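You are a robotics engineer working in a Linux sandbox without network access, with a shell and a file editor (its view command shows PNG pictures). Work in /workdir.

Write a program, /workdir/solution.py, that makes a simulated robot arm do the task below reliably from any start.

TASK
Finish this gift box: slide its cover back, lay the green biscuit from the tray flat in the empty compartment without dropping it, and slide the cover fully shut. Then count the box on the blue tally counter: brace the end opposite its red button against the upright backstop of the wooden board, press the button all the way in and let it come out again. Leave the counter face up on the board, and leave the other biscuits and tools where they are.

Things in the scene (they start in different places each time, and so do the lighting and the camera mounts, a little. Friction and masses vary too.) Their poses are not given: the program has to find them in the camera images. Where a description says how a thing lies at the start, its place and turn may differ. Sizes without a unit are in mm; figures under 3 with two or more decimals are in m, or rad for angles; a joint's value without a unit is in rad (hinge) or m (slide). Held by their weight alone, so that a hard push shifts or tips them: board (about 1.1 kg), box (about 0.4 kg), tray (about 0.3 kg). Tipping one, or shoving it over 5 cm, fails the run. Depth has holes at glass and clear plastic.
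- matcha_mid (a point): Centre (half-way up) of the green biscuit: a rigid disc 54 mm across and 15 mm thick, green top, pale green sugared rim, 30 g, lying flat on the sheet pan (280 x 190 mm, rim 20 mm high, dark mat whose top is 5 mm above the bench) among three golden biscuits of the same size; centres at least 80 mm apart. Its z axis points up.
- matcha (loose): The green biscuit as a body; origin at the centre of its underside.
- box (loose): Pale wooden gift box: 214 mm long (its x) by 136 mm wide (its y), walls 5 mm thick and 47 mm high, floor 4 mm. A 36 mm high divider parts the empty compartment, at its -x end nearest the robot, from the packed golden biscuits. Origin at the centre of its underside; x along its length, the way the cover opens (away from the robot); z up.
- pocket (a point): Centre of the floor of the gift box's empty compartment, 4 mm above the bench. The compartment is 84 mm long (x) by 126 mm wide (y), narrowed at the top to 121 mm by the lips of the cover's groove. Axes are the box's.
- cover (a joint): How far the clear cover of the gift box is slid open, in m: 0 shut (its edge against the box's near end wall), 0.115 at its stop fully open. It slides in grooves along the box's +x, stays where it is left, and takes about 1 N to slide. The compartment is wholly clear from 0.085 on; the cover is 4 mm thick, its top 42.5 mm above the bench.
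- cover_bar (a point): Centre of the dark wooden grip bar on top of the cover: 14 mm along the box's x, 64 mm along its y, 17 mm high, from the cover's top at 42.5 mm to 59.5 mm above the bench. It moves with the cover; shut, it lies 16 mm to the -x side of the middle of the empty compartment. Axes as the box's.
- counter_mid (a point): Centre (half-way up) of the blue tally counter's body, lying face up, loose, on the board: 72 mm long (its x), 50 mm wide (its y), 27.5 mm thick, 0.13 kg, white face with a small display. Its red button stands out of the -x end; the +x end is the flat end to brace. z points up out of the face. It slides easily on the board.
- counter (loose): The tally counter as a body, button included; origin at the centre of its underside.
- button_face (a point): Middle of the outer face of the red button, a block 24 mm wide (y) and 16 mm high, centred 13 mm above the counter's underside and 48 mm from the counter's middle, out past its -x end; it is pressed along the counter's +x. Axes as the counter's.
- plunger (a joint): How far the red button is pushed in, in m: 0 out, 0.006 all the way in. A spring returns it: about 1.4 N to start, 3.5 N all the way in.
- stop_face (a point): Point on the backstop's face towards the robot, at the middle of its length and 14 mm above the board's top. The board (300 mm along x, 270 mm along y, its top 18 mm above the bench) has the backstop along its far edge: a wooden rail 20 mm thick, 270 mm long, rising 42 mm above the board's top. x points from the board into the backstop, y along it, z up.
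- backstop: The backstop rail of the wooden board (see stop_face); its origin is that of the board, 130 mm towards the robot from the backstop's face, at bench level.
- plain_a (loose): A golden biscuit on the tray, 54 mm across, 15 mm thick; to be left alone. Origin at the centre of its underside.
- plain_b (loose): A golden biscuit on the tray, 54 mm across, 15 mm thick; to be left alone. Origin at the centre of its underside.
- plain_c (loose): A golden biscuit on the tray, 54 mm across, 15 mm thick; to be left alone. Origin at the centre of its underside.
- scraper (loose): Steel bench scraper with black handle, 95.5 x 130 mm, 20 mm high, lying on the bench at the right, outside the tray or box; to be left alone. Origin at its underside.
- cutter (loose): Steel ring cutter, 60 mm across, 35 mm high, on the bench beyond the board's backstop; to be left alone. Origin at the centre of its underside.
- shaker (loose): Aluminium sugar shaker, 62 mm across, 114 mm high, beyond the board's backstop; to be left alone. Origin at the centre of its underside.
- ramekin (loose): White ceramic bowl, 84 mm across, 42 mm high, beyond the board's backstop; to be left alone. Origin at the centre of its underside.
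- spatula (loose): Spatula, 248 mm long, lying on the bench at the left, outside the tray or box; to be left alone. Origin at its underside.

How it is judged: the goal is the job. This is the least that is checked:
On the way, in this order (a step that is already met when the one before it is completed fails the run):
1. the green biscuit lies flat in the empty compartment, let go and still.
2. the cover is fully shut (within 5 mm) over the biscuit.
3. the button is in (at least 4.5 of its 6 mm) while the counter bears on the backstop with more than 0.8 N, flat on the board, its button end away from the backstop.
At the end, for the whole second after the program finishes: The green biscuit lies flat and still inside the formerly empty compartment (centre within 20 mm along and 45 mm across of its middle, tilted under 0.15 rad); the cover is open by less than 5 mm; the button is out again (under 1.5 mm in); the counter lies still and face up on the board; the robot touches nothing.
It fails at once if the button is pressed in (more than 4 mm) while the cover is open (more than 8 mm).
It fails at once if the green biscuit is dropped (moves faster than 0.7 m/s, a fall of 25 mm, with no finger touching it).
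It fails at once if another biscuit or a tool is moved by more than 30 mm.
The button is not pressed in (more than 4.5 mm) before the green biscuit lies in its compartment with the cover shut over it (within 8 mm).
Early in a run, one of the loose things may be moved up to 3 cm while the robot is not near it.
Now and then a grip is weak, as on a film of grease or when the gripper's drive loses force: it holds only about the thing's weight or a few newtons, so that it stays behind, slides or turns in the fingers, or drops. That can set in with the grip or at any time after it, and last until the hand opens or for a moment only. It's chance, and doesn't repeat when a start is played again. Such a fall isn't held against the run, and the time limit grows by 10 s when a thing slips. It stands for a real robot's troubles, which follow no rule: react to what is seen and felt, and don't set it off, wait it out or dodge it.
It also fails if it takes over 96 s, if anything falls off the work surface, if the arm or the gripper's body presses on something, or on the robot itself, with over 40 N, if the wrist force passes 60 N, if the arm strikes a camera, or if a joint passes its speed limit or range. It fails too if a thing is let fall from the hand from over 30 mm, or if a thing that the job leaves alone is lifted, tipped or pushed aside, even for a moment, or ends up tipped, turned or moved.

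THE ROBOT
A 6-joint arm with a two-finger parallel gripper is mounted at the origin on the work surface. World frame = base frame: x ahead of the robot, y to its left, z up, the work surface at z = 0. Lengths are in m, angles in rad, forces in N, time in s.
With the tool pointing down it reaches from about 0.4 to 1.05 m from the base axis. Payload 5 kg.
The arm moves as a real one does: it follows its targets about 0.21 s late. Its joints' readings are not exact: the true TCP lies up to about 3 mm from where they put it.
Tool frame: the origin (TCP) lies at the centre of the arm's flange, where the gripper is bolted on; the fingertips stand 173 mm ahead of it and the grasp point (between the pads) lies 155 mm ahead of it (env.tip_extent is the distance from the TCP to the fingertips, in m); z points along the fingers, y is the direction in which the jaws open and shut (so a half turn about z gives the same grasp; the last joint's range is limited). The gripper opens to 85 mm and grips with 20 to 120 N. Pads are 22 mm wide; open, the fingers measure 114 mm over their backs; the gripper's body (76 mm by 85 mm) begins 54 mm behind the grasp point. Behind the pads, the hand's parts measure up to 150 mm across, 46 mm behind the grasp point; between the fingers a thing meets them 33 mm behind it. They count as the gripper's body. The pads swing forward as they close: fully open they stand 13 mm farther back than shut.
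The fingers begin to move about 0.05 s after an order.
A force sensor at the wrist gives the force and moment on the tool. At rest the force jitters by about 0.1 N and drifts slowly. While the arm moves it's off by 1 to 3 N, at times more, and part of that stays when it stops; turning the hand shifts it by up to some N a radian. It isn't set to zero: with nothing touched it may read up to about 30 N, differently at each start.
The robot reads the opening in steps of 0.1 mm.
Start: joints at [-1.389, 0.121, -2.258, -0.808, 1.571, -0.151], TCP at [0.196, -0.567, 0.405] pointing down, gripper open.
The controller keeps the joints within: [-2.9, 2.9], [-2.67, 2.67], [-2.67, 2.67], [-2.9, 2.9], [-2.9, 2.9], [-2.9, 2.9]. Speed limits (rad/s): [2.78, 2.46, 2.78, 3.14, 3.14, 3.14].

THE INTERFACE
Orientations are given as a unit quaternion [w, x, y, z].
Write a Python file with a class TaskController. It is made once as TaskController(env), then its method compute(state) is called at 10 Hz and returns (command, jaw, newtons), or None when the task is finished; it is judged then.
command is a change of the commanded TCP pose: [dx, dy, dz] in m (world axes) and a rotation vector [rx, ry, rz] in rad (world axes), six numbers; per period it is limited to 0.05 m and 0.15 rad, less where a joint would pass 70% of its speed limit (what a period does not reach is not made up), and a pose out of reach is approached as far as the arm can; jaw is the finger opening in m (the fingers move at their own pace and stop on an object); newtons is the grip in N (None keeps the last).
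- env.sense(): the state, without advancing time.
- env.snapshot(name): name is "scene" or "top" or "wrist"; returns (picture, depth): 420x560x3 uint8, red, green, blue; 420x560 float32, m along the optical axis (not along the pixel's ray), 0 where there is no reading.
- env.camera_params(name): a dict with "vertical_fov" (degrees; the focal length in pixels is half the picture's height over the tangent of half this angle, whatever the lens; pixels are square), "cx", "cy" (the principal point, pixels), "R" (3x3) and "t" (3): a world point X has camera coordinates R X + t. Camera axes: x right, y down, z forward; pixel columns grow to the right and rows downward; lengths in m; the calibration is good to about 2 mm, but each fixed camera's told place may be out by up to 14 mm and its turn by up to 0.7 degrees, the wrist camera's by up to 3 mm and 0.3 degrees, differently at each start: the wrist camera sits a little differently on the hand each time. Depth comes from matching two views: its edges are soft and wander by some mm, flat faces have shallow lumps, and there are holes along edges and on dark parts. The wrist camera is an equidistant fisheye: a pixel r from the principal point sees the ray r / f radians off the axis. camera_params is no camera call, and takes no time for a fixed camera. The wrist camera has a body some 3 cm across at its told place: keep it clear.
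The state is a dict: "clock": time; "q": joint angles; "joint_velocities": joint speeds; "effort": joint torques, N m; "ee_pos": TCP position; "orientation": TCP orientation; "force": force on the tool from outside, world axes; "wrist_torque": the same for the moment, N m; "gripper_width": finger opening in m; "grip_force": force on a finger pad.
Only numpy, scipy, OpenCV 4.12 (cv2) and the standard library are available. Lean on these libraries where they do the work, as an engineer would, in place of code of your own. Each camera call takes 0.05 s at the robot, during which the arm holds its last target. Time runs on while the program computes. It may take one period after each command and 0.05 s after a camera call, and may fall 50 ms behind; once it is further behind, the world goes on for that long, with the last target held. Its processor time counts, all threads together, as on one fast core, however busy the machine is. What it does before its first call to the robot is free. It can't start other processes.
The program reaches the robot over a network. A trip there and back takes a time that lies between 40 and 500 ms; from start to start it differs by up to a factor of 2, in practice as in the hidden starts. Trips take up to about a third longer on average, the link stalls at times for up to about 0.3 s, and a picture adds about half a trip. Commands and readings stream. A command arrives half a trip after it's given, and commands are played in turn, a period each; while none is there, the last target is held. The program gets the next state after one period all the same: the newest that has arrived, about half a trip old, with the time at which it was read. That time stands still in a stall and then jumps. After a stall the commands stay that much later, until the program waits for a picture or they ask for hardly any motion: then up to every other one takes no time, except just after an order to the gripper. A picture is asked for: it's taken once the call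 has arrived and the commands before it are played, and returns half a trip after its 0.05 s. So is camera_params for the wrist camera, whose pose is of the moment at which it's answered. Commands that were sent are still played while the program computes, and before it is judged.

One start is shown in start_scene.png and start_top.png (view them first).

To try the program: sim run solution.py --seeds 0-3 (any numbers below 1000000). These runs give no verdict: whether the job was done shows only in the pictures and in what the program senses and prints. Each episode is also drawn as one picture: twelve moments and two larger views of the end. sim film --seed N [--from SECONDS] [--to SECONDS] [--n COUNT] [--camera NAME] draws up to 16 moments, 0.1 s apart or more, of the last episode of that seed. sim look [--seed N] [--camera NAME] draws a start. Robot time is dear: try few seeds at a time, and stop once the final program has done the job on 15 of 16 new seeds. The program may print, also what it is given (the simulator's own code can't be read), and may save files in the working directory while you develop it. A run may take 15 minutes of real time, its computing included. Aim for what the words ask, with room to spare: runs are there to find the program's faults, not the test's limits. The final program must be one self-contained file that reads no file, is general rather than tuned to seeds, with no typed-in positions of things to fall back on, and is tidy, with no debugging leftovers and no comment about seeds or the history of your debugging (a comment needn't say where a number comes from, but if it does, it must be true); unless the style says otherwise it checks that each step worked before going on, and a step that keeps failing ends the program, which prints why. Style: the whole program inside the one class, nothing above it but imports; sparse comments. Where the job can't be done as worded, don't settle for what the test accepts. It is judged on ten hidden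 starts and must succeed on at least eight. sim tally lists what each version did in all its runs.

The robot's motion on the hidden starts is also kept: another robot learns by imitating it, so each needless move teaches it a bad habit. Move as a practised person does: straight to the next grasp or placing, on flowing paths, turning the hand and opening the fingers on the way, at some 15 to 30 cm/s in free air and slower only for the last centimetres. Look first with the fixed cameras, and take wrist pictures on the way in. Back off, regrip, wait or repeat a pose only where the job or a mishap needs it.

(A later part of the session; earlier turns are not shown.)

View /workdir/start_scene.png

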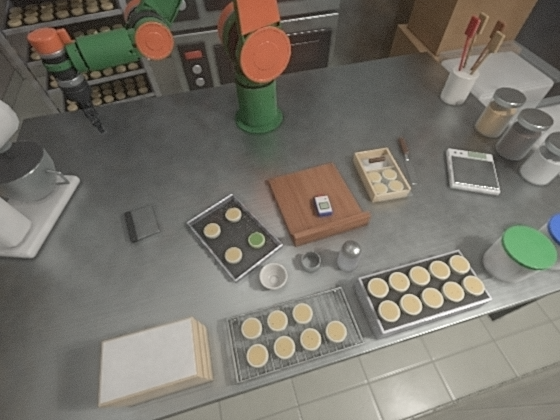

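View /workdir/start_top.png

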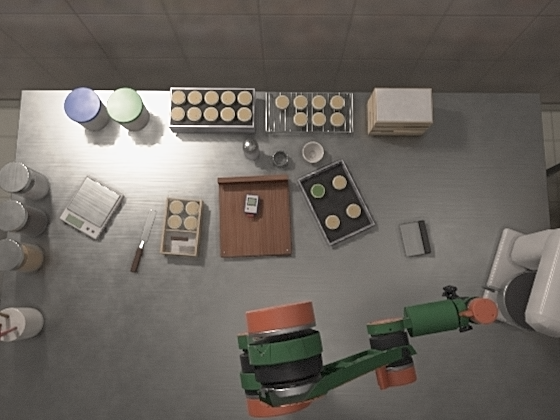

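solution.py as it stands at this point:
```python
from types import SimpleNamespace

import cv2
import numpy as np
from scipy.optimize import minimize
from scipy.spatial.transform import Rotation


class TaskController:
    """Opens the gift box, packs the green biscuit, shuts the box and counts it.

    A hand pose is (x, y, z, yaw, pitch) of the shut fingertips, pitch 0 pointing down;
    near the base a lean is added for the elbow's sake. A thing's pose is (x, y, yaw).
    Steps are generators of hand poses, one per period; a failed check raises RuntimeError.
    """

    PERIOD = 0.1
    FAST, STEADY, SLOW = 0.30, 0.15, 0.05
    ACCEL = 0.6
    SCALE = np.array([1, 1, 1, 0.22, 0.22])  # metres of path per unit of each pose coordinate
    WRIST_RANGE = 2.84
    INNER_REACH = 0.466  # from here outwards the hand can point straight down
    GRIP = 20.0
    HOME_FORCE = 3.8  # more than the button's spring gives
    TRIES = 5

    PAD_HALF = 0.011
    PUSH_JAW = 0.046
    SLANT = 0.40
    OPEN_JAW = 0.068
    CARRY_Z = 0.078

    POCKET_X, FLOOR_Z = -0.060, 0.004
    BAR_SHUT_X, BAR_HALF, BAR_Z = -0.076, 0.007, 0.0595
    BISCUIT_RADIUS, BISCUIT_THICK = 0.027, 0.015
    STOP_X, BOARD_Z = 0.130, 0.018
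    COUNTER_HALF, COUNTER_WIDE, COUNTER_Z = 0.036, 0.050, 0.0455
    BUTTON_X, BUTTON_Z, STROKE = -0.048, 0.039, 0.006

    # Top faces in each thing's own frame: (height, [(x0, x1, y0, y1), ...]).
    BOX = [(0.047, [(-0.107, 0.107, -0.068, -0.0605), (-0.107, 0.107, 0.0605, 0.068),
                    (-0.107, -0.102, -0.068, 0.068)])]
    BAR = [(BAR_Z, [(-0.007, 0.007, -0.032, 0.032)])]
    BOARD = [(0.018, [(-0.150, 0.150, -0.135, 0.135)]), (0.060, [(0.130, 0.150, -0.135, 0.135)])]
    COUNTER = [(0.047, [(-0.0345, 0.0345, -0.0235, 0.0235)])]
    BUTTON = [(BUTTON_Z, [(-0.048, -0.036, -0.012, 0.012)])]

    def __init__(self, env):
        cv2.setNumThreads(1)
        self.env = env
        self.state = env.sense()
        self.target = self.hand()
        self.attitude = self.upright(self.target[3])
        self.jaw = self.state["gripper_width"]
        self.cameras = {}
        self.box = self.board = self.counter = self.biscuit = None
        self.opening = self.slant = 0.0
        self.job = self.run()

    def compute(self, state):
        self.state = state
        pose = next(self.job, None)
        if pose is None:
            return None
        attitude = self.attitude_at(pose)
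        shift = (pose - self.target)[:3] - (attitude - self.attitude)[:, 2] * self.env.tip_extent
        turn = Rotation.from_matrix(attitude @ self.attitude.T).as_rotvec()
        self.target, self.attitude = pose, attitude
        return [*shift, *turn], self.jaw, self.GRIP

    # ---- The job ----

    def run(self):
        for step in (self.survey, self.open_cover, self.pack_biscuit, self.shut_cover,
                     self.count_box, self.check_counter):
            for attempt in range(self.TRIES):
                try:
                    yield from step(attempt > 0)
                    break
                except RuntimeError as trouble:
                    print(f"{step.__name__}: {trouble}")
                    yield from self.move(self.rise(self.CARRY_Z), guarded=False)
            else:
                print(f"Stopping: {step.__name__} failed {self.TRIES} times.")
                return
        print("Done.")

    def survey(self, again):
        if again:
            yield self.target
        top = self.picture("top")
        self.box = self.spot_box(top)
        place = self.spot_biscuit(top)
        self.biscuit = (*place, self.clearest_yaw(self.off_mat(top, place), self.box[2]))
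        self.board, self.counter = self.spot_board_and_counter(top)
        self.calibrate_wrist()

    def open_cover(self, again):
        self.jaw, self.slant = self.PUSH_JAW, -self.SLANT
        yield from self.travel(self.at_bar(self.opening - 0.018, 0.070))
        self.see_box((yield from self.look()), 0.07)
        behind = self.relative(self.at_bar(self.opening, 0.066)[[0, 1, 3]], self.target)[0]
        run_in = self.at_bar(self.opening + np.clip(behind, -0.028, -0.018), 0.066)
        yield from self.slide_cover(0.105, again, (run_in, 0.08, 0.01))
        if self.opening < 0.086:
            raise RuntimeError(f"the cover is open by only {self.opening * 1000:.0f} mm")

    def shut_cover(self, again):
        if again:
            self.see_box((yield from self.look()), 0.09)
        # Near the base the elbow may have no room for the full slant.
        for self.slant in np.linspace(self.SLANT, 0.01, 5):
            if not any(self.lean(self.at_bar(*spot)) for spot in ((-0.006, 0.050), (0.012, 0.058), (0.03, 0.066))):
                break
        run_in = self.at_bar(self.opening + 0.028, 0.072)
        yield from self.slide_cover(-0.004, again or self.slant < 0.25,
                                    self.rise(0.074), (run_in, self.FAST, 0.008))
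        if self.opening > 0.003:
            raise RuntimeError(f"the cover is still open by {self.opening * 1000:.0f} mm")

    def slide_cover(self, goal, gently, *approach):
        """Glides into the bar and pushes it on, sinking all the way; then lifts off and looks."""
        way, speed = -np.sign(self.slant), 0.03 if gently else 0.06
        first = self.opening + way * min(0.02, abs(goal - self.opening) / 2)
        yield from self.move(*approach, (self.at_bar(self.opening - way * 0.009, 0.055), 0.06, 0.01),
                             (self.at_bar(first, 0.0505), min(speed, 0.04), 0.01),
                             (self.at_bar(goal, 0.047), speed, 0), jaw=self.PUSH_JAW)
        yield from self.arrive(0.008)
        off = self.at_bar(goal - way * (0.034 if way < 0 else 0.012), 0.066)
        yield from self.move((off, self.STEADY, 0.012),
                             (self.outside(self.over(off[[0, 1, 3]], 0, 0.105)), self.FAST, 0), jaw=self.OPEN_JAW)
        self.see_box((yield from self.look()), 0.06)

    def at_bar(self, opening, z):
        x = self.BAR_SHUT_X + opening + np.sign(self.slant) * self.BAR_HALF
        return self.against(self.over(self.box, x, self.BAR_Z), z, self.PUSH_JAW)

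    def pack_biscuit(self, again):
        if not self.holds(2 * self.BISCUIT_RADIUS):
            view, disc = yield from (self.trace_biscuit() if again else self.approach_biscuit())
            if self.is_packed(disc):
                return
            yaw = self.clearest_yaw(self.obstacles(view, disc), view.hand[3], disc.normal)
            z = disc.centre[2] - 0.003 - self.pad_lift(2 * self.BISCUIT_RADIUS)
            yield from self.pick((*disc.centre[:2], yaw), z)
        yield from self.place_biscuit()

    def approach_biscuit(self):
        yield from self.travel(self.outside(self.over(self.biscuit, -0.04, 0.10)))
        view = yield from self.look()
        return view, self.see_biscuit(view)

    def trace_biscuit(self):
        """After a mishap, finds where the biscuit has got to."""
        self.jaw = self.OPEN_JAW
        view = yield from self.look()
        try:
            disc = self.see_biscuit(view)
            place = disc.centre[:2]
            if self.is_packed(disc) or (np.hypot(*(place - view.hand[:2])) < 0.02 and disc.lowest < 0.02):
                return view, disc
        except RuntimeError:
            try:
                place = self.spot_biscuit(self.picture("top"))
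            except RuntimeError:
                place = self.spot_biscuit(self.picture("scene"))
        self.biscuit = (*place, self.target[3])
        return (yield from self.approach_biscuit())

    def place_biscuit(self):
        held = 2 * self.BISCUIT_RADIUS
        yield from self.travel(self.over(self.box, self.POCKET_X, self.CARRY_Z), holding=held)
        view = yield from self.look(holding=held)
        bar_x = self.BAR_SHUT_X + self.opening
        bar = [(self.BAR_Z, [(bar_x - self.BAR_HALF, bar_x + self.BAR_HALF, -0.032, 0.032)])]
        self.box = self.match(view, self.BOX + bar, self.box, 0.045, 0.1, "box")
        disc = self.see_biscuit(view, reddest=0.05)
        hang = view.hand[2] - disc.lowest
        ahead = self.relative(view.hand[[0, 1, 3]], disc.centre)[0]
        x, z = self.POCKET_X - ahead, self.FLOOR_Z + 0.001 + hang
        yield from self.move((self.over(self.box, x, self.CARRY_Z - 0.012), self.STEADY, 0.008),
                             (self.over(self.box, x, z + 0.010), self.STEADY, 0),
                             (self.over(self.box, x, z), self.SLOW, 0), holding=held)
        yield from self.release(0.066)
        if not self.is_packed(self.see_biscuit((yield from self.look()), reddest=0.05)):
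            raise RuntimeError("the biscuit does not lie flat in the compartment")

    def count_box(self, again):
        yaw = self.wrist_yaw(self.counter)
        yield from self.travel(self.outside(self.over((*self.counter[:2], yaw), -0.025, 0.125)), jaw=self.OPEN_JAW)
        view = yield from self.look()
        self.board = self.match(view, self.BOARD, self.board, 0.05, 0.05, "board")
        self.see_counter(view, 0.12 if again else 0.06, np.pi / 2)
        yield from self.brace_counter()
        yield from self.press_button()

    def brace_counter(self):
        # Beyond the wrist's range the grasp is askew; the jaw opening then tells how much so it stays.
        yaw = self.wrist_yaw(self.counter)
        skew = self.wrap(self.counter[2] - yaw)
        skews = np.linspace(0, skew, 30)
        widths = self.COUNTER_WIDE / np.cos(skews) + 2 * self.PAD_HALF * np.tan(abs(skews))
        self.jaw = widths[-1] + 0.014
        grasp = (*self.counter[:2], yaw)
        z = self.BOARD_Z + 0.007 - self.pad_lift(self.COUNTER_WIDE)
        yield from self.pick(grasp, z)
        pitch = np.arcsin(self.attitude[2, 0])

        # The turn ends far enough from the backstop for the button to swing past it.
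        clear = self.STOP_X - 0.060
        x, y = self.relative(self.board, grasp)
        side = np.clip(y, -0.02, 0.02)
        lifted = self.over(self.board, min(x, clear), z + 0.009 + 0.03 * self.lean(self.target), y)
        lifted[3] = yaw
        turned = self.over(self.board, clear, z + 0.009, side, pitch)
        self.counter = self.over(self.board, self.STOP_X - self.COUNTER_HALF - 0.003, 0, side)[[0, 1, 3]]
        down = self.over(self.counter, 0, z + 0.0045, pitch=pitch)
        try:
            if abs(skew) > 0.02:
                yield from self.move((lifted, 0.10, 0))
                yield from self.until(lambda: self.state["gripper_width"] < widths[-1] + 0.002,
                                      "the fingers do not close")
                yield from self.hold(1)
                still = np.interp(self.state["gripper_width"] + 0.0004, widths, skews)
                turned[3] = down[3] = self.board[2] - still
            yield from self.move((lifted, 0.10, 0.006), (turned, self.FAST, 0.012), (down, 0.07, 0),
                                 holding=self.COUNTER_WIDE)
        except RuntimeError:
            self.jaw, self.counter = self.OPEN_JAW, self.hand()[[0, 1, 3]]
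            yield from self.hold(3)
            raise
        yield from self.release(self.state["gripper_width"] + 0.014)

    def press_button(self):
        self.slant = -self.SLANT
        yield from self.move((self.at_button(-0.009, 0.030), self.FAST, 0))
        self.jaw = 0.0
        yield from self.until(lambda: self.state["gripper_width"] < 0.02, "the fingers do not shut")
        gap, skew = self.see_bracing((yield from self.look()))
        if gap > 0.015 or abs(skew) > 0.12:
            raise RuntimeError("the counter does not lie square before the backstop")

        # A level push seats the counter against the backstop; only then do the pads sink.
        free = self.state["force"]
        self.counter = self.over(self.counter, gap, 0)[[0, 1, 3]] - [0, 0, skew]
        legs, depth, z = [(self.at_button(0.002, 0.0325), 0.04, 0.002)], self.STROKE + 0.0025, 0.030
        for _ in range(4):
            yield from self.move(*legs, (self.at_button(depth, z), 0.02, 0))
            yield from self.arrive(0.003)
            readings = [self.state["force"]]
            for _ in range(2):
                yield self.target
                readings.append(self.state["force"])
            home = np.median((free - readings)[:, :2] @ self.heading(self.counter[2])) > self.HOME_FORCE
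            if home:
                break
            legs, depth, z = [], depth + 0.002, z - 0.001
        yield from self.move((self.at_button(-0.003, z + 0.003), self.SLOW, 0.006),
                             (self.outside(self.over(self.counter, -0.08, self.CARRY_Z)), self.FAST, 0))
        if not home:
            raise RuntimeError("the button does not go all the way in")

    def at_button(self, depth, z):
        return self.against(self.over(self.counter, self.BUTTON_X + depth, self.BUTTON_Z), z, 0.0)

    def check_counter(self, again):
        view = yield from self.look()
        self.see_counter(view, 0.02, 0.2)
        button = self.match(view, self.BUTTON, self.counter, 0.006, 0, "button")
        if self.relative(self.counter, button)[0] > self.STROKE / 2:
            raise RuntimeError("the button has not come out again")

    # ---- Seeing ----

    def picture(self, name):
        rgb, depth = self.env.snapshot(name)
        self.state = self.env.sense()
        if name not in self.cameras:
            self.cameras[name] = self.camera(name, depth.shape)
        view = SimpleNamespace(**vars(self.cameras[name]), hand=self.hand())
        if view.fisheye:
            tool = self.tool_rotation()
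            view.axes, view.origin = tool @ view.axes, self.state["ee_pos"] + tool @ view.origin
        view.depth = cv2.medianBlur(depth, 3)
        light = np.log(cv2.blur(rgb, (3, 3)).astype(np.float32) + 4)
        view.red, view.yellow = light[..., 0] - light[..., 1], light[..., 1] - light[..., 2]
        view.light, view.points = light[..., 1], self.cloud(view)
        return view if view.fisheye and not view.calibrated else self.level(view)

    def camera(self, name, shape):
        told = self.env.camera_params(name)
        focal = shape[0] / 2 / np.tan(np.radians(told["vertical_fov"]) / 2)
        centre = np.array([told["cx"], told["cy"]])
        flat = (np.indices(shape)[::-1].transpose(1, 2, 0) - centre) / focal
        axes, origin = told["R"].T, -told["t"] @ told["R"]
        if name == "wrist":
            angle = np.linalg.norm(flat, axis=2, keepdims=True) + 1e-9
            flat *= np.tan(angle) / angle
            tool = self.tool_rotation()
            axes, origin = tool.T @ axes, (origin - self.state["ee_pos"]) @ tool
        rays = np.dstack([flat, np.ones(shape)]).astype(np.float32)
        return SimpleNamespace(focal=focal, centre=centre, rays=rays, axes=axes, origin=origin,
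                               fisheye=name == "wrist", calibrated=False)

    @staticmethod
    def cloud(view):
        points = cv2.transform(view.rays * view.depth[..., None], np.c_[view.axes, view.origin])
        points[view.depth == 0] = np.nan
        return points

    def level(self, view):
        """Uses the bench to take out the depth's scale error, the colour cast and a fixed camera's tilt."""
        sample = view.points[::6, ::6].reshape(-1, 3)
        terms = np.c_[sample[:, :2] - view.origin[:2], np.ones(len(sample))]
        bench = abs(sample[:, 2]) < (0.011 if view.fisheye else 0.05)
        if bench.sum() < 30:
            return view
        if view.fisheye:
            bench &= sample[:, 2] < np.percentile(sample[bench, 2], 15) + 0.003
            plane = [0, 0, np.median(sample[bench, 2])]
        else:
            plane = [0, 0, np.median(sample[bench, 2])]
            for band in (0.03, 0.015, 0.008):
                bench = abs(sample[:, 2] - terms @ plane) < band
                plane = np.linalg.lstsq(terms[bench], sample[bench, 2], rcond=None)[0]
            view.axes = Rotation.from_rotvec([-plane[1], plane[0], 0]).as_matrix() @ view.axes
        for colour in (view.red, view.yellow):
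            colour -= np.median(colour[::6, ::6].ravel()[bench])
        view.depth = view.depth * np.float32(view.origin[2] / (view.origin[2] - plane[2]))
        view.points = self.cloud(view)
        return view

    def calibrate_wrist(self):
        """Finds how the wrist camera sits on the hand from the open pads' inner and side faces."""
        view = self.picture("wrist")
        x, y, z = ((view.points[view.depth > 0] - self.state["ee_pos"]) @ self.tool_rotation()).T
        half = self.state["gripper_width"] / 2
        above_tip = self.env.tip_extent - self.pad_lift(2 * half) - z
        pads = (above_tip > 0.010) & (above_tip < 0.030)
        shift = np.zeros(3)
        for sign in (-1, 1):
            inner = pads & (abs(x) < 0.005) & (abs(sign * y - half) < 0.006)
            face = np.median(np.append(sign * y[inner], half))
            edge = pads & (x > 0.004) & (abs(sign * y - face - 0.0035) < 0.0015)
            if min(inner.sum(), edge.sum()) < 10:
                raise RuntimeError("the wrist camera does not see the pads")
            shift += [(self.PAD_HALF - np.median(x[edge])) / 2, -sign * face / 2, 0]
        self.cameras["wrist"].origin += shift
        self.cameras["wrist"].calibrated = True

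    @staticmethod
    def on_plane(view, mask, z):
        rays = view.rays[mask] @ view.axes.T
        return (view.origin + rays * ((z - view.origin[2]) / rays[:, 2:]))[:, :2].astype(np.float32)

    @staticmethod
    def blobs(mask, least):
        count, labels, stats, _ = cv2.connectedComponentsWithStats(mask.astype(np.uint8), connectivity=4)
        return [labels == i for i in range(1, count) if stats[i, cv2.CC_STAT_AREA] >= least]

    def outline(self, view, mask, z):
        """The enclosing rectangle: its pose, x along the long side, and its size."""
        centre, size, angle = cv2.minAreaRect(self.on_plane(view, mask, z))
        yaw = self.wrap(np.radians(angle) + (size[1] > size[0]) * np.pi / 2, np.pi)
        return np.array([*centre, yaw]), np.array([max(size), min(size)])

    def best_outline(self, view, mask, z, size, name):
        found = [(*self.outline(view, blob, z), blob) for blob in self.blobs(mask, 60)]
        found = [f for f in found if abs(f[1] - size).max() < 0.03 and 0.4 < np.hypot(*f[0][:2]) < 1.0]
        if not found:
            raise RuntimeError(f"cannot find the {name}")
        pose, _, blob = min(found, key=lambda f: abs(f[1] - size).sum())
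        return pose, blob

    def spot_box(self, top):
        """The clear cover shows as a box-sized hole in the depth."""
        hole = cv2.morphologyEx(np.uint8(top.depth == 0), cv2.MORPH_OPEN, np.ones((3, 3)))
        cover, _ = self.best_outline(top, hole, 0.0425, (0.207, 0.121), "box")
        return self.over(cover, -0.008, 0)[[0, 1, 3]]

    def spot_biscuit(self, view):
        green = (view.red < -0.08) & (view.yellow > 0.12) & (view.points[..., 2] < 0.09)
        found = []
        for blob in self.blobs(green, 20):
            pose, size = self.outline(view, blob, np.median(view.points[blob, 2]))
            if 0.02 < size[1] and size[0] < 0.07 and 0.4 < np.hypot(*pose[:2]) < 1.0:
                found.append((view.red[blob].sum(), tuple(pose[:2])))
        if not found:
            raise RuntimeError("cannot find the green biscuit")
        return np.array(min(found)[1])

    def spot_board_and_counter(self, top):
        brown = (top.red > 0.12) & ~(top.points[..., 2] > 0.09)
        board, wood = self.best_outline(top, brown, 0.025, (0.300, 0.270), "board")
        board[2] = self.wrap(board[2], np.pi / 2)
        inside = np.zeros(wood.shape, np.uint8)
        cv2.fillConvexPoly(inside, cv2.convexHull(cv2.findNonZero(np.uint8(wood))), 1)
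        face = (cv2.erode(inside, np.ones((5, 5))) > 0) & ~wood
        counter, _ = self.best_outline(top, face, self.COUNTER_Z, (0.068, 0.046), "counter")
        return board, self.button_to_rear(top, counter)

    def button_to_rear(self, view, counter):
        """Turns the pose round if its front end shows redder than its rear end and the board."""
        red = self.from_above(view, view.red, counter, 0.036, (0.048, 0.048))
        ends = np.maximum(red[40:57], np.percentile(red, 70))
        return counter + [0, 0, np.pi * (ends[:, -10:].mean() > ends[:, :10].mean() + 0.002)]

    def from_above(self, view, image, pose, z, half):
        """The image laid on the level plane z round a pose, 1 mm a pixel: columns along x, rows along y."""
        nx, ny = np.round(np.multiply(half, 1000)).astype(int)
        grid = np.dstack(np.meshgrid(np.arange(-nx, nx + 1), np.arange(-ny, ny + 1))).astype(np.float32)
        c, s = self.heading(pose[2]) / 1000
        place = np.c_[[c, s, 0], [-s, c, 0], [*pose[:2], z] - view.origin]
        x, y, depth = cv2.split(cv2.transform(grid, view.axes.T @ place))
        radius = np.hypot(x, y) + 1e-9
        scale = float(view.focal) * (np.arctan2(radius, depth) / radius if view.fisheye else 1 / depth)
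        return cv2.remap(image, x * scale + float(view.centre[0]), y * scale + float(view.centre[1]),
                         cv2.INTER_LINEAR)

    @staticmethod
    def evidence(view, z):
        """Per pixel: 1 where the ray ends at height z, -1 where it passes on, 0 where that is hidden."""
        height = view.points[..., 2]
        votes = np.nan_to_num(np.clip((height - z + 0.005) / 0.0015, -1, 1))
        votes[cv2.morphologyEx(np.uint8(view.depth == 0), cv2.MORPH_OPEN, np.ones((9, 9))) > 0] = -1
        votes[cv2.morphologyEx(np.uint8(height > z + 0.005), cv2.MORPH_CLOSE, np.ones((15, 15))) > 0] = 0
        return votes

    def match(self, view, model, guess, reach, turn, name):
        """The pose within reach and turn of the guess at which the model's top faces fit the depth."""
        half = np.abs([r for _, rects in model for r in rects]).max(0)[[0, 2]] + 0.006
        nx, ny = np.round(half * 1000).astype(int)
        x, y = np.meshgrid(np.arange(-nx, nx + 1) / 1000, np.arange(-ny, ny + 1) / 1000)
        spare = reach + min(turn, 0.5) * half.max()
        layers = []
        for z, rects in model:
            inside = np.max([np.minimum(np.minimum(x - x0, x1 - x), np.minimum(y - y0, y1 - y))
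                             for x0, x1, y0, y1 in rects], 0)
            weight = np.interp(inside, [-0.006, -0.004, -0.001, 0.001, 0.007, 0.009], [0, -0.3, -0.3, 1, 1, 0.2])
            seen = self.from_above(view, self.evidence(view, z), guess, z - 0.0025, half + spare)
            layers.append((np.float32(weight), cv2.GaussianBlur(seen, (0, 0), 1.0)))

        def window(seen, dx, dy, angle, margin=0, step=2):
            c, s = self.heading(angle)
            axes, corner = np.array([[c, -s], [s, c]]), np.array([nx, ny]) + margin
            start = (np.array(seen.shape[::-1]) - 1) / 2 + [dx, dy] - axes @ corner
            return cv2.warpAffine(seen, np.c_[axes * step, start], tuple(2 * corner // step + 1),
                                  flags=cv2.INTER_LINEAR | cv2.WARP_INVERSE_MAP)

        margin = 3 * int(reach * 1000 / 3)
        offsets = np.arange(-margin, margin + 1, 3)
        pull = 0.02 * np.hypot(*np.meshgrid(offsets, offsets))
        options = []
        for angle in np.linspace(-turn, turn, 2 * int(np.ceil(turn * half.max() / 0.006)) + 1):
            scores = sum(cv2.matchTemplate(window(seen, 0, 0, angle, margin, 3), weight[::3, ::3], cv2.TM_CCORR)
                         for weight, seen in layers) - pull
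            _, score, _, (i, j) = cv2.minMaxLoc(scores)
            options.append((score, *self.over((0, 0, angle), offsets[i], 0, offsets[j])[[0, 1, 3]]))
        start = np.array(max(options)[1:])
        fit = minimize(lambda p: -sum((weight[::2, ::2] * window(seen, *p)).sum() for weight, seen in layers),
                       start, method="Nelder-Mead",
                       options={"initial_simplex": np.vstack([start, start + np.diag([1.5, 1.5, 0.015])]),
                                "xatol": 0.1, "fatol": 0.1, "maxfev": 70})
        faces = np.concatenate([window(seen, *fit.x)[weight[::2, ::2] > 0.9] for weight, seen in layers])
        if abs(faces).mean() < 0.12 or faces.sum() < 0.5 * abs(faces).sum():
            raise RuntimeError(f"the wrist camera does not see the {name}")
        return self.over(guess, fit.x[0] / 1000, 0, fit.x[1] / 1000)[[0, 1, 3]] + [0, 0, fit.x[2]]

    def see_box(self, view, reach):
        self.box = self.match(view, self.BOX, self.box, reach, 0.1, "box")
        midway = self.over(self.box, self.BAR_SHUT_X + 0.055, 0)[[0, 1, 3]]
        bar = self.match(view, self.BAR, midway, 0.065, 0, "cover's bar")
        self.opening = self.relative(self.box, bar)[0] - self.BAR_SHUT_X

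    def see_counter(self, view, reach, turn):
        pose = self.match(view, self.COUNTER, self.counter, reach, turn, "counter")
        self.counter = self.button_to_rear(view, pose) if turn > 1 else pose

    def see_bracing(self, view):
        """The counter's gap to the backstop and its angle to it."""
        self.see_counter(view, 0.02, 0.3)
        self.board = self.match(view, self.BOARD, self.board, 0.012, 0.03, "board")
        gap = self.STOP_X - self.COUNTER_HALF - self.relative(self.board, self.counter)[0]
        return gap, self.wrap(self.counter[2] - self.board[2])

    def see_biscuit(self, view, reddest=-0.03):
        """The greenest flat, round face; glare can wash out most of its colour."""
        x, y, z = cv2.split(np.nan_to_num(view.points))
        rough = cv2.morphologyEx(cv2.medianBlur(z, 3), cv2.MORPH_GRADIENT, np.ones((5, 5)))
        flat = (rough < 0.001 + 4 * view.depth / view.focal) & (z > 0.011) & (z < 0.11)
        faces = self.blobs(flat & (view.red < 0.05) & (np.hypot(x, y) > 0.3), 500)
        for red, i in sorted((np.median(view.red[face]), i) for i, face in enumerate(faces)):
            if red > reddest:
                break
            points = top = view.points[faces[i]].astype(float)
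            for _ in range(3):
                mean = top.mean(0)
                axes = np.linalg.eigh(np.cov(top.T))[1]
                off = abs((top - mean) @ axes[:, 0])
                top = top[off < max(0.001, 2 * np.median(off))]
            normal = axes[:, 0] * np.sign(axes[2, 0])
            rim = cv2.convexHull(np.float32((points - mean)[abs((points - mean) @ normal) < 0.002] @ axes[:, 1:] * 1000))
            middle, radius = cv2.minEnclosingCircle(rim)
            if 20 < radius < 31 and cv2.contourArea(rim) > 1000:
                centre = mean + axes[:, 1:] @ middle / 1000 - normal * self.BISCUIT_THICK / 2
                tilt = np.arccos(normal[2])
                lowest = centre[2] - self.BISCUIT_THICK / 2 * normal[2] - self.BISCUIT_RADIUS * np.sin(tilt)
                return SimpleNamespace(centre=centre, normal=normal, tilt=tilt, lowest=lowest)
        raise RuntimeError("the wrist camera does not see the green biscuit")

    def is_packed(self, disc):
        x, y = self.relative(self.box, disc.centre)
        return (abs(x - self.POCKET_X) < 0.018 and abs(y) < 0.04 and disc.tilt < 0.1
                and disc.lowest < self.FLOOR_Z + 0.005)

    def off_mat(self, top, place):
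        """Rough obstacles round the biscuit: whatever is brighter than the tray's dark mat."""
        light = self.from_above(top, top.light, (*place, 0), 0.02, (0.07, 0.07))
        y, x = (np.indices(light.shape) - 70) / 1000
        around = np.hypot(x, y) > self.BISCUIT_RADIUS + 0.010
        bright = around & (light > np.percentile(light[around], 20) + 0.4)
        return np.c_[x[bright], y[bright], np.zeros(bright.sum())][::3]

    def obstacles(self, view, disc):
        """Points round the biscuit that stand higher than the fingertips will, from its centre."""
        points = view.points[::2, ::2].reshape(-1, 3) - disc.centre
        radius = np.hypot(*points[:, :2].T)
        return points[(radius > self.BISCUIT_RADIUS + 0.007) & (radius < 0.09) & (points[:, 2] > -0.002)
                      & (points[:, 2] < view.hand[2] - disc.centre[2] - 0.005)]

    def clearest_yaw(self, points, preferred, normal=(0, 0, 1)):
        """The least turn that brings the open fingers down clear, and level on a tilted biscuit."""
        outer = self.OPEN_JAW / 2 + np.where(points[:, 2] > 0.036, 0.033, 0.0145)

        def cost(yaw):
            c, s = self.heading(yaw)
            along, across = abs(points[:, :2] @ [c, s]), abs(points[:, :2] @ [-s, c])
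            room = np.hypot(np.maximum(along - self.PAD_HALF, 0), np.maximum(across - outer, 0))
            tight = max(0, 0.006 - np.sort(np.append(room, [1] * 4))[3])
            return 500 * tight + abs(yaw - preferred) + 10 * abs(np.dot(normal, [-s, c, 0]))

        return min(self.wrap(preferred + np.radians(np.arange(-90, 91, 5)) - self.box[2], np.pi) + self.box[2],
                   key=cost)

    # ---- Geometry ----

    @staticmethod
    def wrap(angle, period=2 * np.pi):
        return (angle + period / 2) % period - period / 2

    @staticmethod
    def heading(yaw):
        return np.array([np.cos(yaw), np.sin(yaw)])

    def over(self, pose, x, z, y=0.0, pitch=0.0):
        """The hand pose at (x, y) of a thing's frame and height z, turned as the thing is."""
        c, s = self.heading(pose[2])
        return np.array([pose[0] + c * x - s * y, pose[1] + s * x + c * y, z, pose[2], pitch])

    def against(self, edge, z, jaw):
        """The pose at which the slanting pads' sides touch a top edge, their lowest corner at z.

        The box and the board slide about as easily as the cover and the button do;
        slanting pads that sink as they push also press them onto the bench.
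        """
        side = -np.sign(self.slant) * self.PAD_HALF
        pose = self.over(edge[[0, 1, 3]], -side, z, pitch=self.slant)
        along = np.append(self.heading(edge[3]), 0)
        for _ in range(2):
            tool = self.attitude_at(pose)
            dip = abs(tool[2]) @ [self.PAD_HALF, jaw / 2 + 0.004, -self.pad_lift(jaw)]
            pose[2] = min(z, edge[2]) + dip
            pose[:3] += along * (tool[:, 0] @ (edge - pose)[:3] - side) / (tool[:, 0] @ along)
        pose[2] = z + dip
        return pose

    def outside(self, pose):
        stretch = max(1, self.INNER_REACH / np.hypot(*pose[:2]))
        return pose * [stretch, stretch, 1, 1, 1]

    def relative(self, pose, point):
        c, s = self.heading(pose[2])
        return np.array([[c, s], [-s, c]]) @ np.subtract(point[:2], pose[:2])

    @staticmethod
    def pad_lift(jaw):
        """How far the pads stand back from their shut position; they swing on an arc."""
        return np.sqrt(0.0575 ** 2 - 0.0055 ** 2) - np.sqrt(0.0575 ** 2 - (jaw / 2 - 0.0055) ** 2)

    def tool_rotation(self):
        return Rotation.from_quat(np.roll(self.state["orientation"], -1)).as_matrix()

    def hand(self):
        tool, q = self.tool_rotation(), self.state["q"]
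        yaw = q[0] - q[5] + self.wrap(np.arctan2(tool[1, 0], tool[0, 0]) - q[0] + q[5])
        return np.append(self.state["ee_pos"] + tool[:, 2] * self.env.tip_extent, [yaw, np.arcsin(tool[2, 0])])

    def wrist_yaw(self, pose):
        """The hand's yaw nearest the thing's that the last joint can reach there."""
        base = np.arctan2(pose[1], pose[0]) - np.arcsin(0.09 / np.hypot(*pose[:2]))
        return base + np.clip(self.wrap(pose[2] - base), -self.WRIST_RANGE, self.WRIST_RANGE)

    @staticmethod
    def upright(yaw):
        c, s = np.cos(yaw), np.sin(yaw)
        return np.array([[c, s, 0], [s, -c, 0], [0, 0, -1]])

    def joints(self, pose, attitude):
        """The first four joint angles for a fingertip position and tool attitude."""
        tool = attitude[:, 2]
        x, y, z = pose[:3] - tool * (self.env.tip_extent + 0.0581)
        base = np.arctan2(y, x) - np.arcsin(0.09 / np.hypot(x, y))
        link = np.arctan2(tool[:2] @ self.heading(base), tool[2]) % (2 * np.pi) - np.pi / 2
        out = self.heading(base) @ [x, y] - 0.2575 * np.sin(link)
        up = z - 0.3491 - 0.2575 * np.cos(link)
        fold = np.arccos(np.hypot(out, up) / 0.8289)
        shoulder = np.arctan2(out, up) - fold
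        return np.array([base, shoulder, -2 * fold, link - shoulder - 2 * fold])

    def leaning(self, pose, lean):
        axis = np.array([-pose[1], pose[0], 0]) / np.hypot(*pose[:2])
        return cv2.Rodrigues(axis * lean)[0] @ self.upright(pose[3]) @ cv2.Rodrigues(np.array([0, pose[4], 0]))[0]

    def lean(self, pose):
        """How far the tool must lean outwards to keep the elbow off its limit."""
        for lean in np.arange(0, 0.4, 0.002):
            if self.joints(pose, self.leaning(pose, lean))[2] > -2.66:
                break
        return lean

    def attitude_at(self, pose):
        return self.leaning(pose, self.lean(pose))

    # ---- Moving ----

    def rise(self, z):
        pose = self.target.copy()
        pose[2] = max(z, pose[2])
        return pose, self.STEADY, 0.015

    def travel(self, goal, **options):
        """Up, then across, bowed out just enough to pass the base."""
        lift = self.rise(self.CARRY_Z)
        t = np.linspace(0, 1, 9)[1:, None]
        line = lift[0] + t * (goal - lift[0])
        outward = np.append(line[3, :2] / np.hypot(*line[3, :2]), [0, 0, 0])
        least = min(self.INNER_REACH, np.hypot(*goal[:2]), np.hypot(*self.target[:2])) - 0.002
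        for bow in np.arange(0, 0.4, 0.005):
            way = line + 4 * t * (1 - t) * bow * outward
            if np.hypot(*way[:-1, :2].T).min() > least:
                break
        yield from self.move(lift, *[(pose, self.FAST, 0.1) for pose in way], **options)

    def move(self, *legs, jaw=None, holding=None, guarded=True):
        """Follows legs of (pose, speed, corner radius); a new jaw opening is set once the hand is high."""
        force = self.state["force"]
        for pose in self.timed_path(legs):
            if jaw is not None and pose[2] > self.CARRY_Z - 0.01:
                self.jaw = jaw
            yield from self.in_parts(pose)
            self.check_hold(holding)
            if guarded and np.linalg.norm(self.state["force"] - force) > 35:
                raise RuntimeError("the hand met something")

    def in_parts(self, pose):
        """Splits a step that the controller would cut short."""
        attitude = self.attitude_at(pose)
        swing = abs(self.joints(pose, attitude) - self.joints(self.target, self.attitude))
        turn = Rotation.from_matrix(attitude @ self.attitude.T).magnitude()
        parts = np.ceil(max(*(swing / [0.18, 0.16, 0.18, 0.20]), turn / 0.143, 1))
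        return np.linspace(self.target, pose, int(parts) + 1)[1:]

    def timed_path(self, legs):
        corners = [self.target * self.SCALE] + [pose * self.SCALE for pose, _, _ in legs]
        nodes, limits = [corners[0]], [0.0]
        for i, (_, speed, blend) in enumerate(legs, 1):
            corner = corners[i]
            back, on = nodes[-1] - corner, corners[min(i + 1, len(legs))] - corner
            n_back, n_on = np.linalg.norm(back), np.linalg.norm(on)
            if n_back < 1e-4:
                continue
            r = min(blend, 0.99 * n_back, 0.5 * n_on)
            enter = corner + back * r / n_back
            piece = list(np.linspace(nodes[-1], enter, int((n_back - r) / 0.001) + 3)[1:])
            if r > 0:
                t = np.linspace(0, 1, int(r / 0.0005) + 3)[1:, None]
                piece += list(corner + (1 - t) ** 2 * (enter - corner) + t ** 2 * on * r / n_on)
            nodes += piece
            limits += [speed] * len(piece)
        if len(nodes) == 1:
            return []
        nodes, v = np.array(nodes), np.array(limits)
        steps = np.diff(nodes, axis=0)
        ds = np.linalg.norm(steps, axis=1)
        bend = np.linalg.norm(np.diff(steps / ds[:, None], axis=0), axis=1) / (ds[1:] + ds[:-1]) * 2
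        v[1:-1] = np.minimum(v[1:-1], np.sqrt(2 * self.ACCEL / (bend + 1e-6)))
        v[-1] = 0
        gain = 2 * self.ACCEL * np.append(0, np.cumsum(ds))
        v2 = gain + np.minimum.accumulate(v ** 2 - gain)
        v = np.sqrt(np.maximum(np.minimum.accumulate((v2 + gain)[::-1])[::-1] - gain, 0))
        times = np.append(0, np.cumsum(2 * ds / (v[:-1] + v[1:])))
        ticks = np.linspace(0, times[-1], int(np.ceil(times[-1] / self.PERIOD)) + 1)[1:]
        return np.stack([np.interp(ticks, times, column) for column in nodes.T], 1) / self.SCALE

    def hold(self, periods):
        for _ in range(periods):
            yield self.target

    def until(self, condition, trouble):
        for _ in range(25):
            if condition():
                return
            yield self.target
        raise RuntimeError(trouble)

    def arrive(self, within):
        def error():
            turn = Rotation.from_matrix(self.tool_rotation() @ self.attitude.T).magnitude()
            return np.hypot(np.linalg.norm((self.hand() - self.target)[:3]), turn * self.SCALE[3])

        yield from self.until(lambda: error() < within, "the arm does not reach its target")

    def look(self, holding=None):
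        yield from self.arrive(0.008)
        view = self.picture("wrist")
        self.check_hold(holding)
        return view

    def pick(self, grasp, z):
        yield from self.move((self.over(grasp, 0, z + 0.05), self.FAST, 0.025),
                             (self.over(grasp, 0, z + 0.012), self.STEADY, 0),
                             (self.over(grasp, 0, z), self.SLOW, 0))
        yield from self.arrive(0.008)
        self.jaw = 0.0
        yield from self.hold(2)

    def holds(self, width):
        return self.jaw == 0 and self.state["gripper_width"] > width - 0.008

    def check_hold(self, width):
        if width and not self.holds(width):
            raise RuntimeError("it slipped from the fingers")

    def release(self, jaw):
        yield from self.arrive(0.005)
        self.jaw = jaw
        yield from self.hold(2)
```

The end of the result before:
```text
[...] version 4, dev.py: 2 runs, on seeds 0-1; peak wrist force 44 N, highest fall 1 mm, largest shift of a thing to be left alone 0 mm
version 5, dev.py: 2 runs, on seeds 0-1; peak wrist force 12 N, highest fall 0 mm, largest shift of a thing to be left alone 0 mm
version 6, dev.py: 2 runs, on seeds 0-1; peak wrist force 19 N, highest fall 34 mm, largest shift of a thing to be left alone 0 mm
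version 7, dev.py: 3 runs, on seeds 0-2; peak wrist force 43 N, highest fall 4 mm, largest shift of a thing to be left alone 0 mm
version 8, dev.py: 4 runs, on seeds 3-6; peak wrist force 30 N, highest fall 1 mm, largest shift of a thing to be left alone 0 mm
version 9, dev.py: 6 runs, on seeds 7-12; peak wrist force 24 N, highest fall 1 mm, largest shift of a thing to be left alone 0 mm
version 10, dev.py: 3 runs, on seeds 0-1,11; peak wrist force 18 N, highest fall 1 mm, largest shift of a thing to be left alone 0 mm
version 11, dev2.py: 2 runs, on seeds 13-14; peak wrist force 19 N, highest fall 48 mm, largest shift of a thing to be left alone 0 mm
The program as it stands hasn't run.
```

```bash
cd /workdir && cat > e9.py <<'EOF'
exec(open('ed.py').read())
rep('''        self.jaw = self.OPEN_JAW
        view = yield from self.look()
        try:
''','''        self.jaw = self.OPEN_JAW
        yield from self.until(lambda: self.state["gripper_width"] > self.OPEN_JAW - 0.004, "the fingers do not open")
        view = yield from self.look()
        try:
''')
rep('''            rim = cv2.convexHull(np.float32((points - mean)[abs((points - mean) @ normal) < 0.002] @ axes[:, 1:] * 1000))
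''','''            in_plane = points[abs((points - mean) @ normal) < 0.002] - mean
            rim = cv2.convexHull(np.float32(in_plane @ axes[:, 1:] * 1000))
''')
rep('''        for self.slant in np.linspace(self.SLANT, 0.01, 5):
''','''        for slant in np.linspace(self.SLANT, 0.01, 5):
            self.slant = slant
''')
open('solution.py','w').write(s)
EOF
python3 e9.py; awk 'length>120{print FILENAME": "FNR}' solution.py; python3 -m pyflakes solution.py 2>&1 | head; for c in $(grep -oP '\b[A-Z][A-Z_]{2,}\b' solution.py | sort -u); do n=$(grep -c "\b$c\b" solution.py); [ $n -lt 2 ] && echo once $c; done; sim run solution.py --seeds 15-18
```

```text
once CC_STAT_AREA
once MORPH_CLOSE
once MORPH_GRADIENT
once TM_CCORR
once WARP_INVERSE_MAP
seed 15: ran (32.95 s, 0.26 s of it while the program computed)
  peaks (forces smoothed over 0.04 s; joint_speed as a share of its limit): {'wrist_N': 21.88, 'joint_speed': 0.43}
  printed:
    Done.
seed 16: ran (40.33 s, 0.32 s of it while the program computed)
  peaks (forces smoothed over 0.04 s; joint_speed as a share of its limit): {'wrist_N': 14.58, 'joint_speed': 0.44}
  printed:
    pack_biscuit: it slipped from the fingers
    Done.
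seed 17: ran (33.21 s, 0.28 s of it while the program computed)
  peaks (forces smoothed over 0.04 s; joint_speed as a share of its limit): {'wrist_N': 17.34, 'joint_speed': 0.54}
  printed:
    Done.
seed 18: ran (34.08 s, 0.27 s of it while the program computed)
  peaks (forces smoothed over 0.04 s; joint_speed as a share of its limit): {'wrist_N': 12.44, 'joint_speed': 0.48}
  printed:
    Done.
seed 15 drawn, picture: /workdir/pics/film_56_15.png
seed 16 drawn, picture: /workdir/pics/film_56_16.png
seed 17 drawn, picture: /workdir/pics/film_56_17.png
seed 18 drawn, picture: /workdir/pics/film_56_18.png
4 run
```

View /workdir/pics/film_56_15.png

View /workdir/pics/film_56_16.png

View /workdir/pics/film_56_17.png

View /workdir/pics/film_56_18.png

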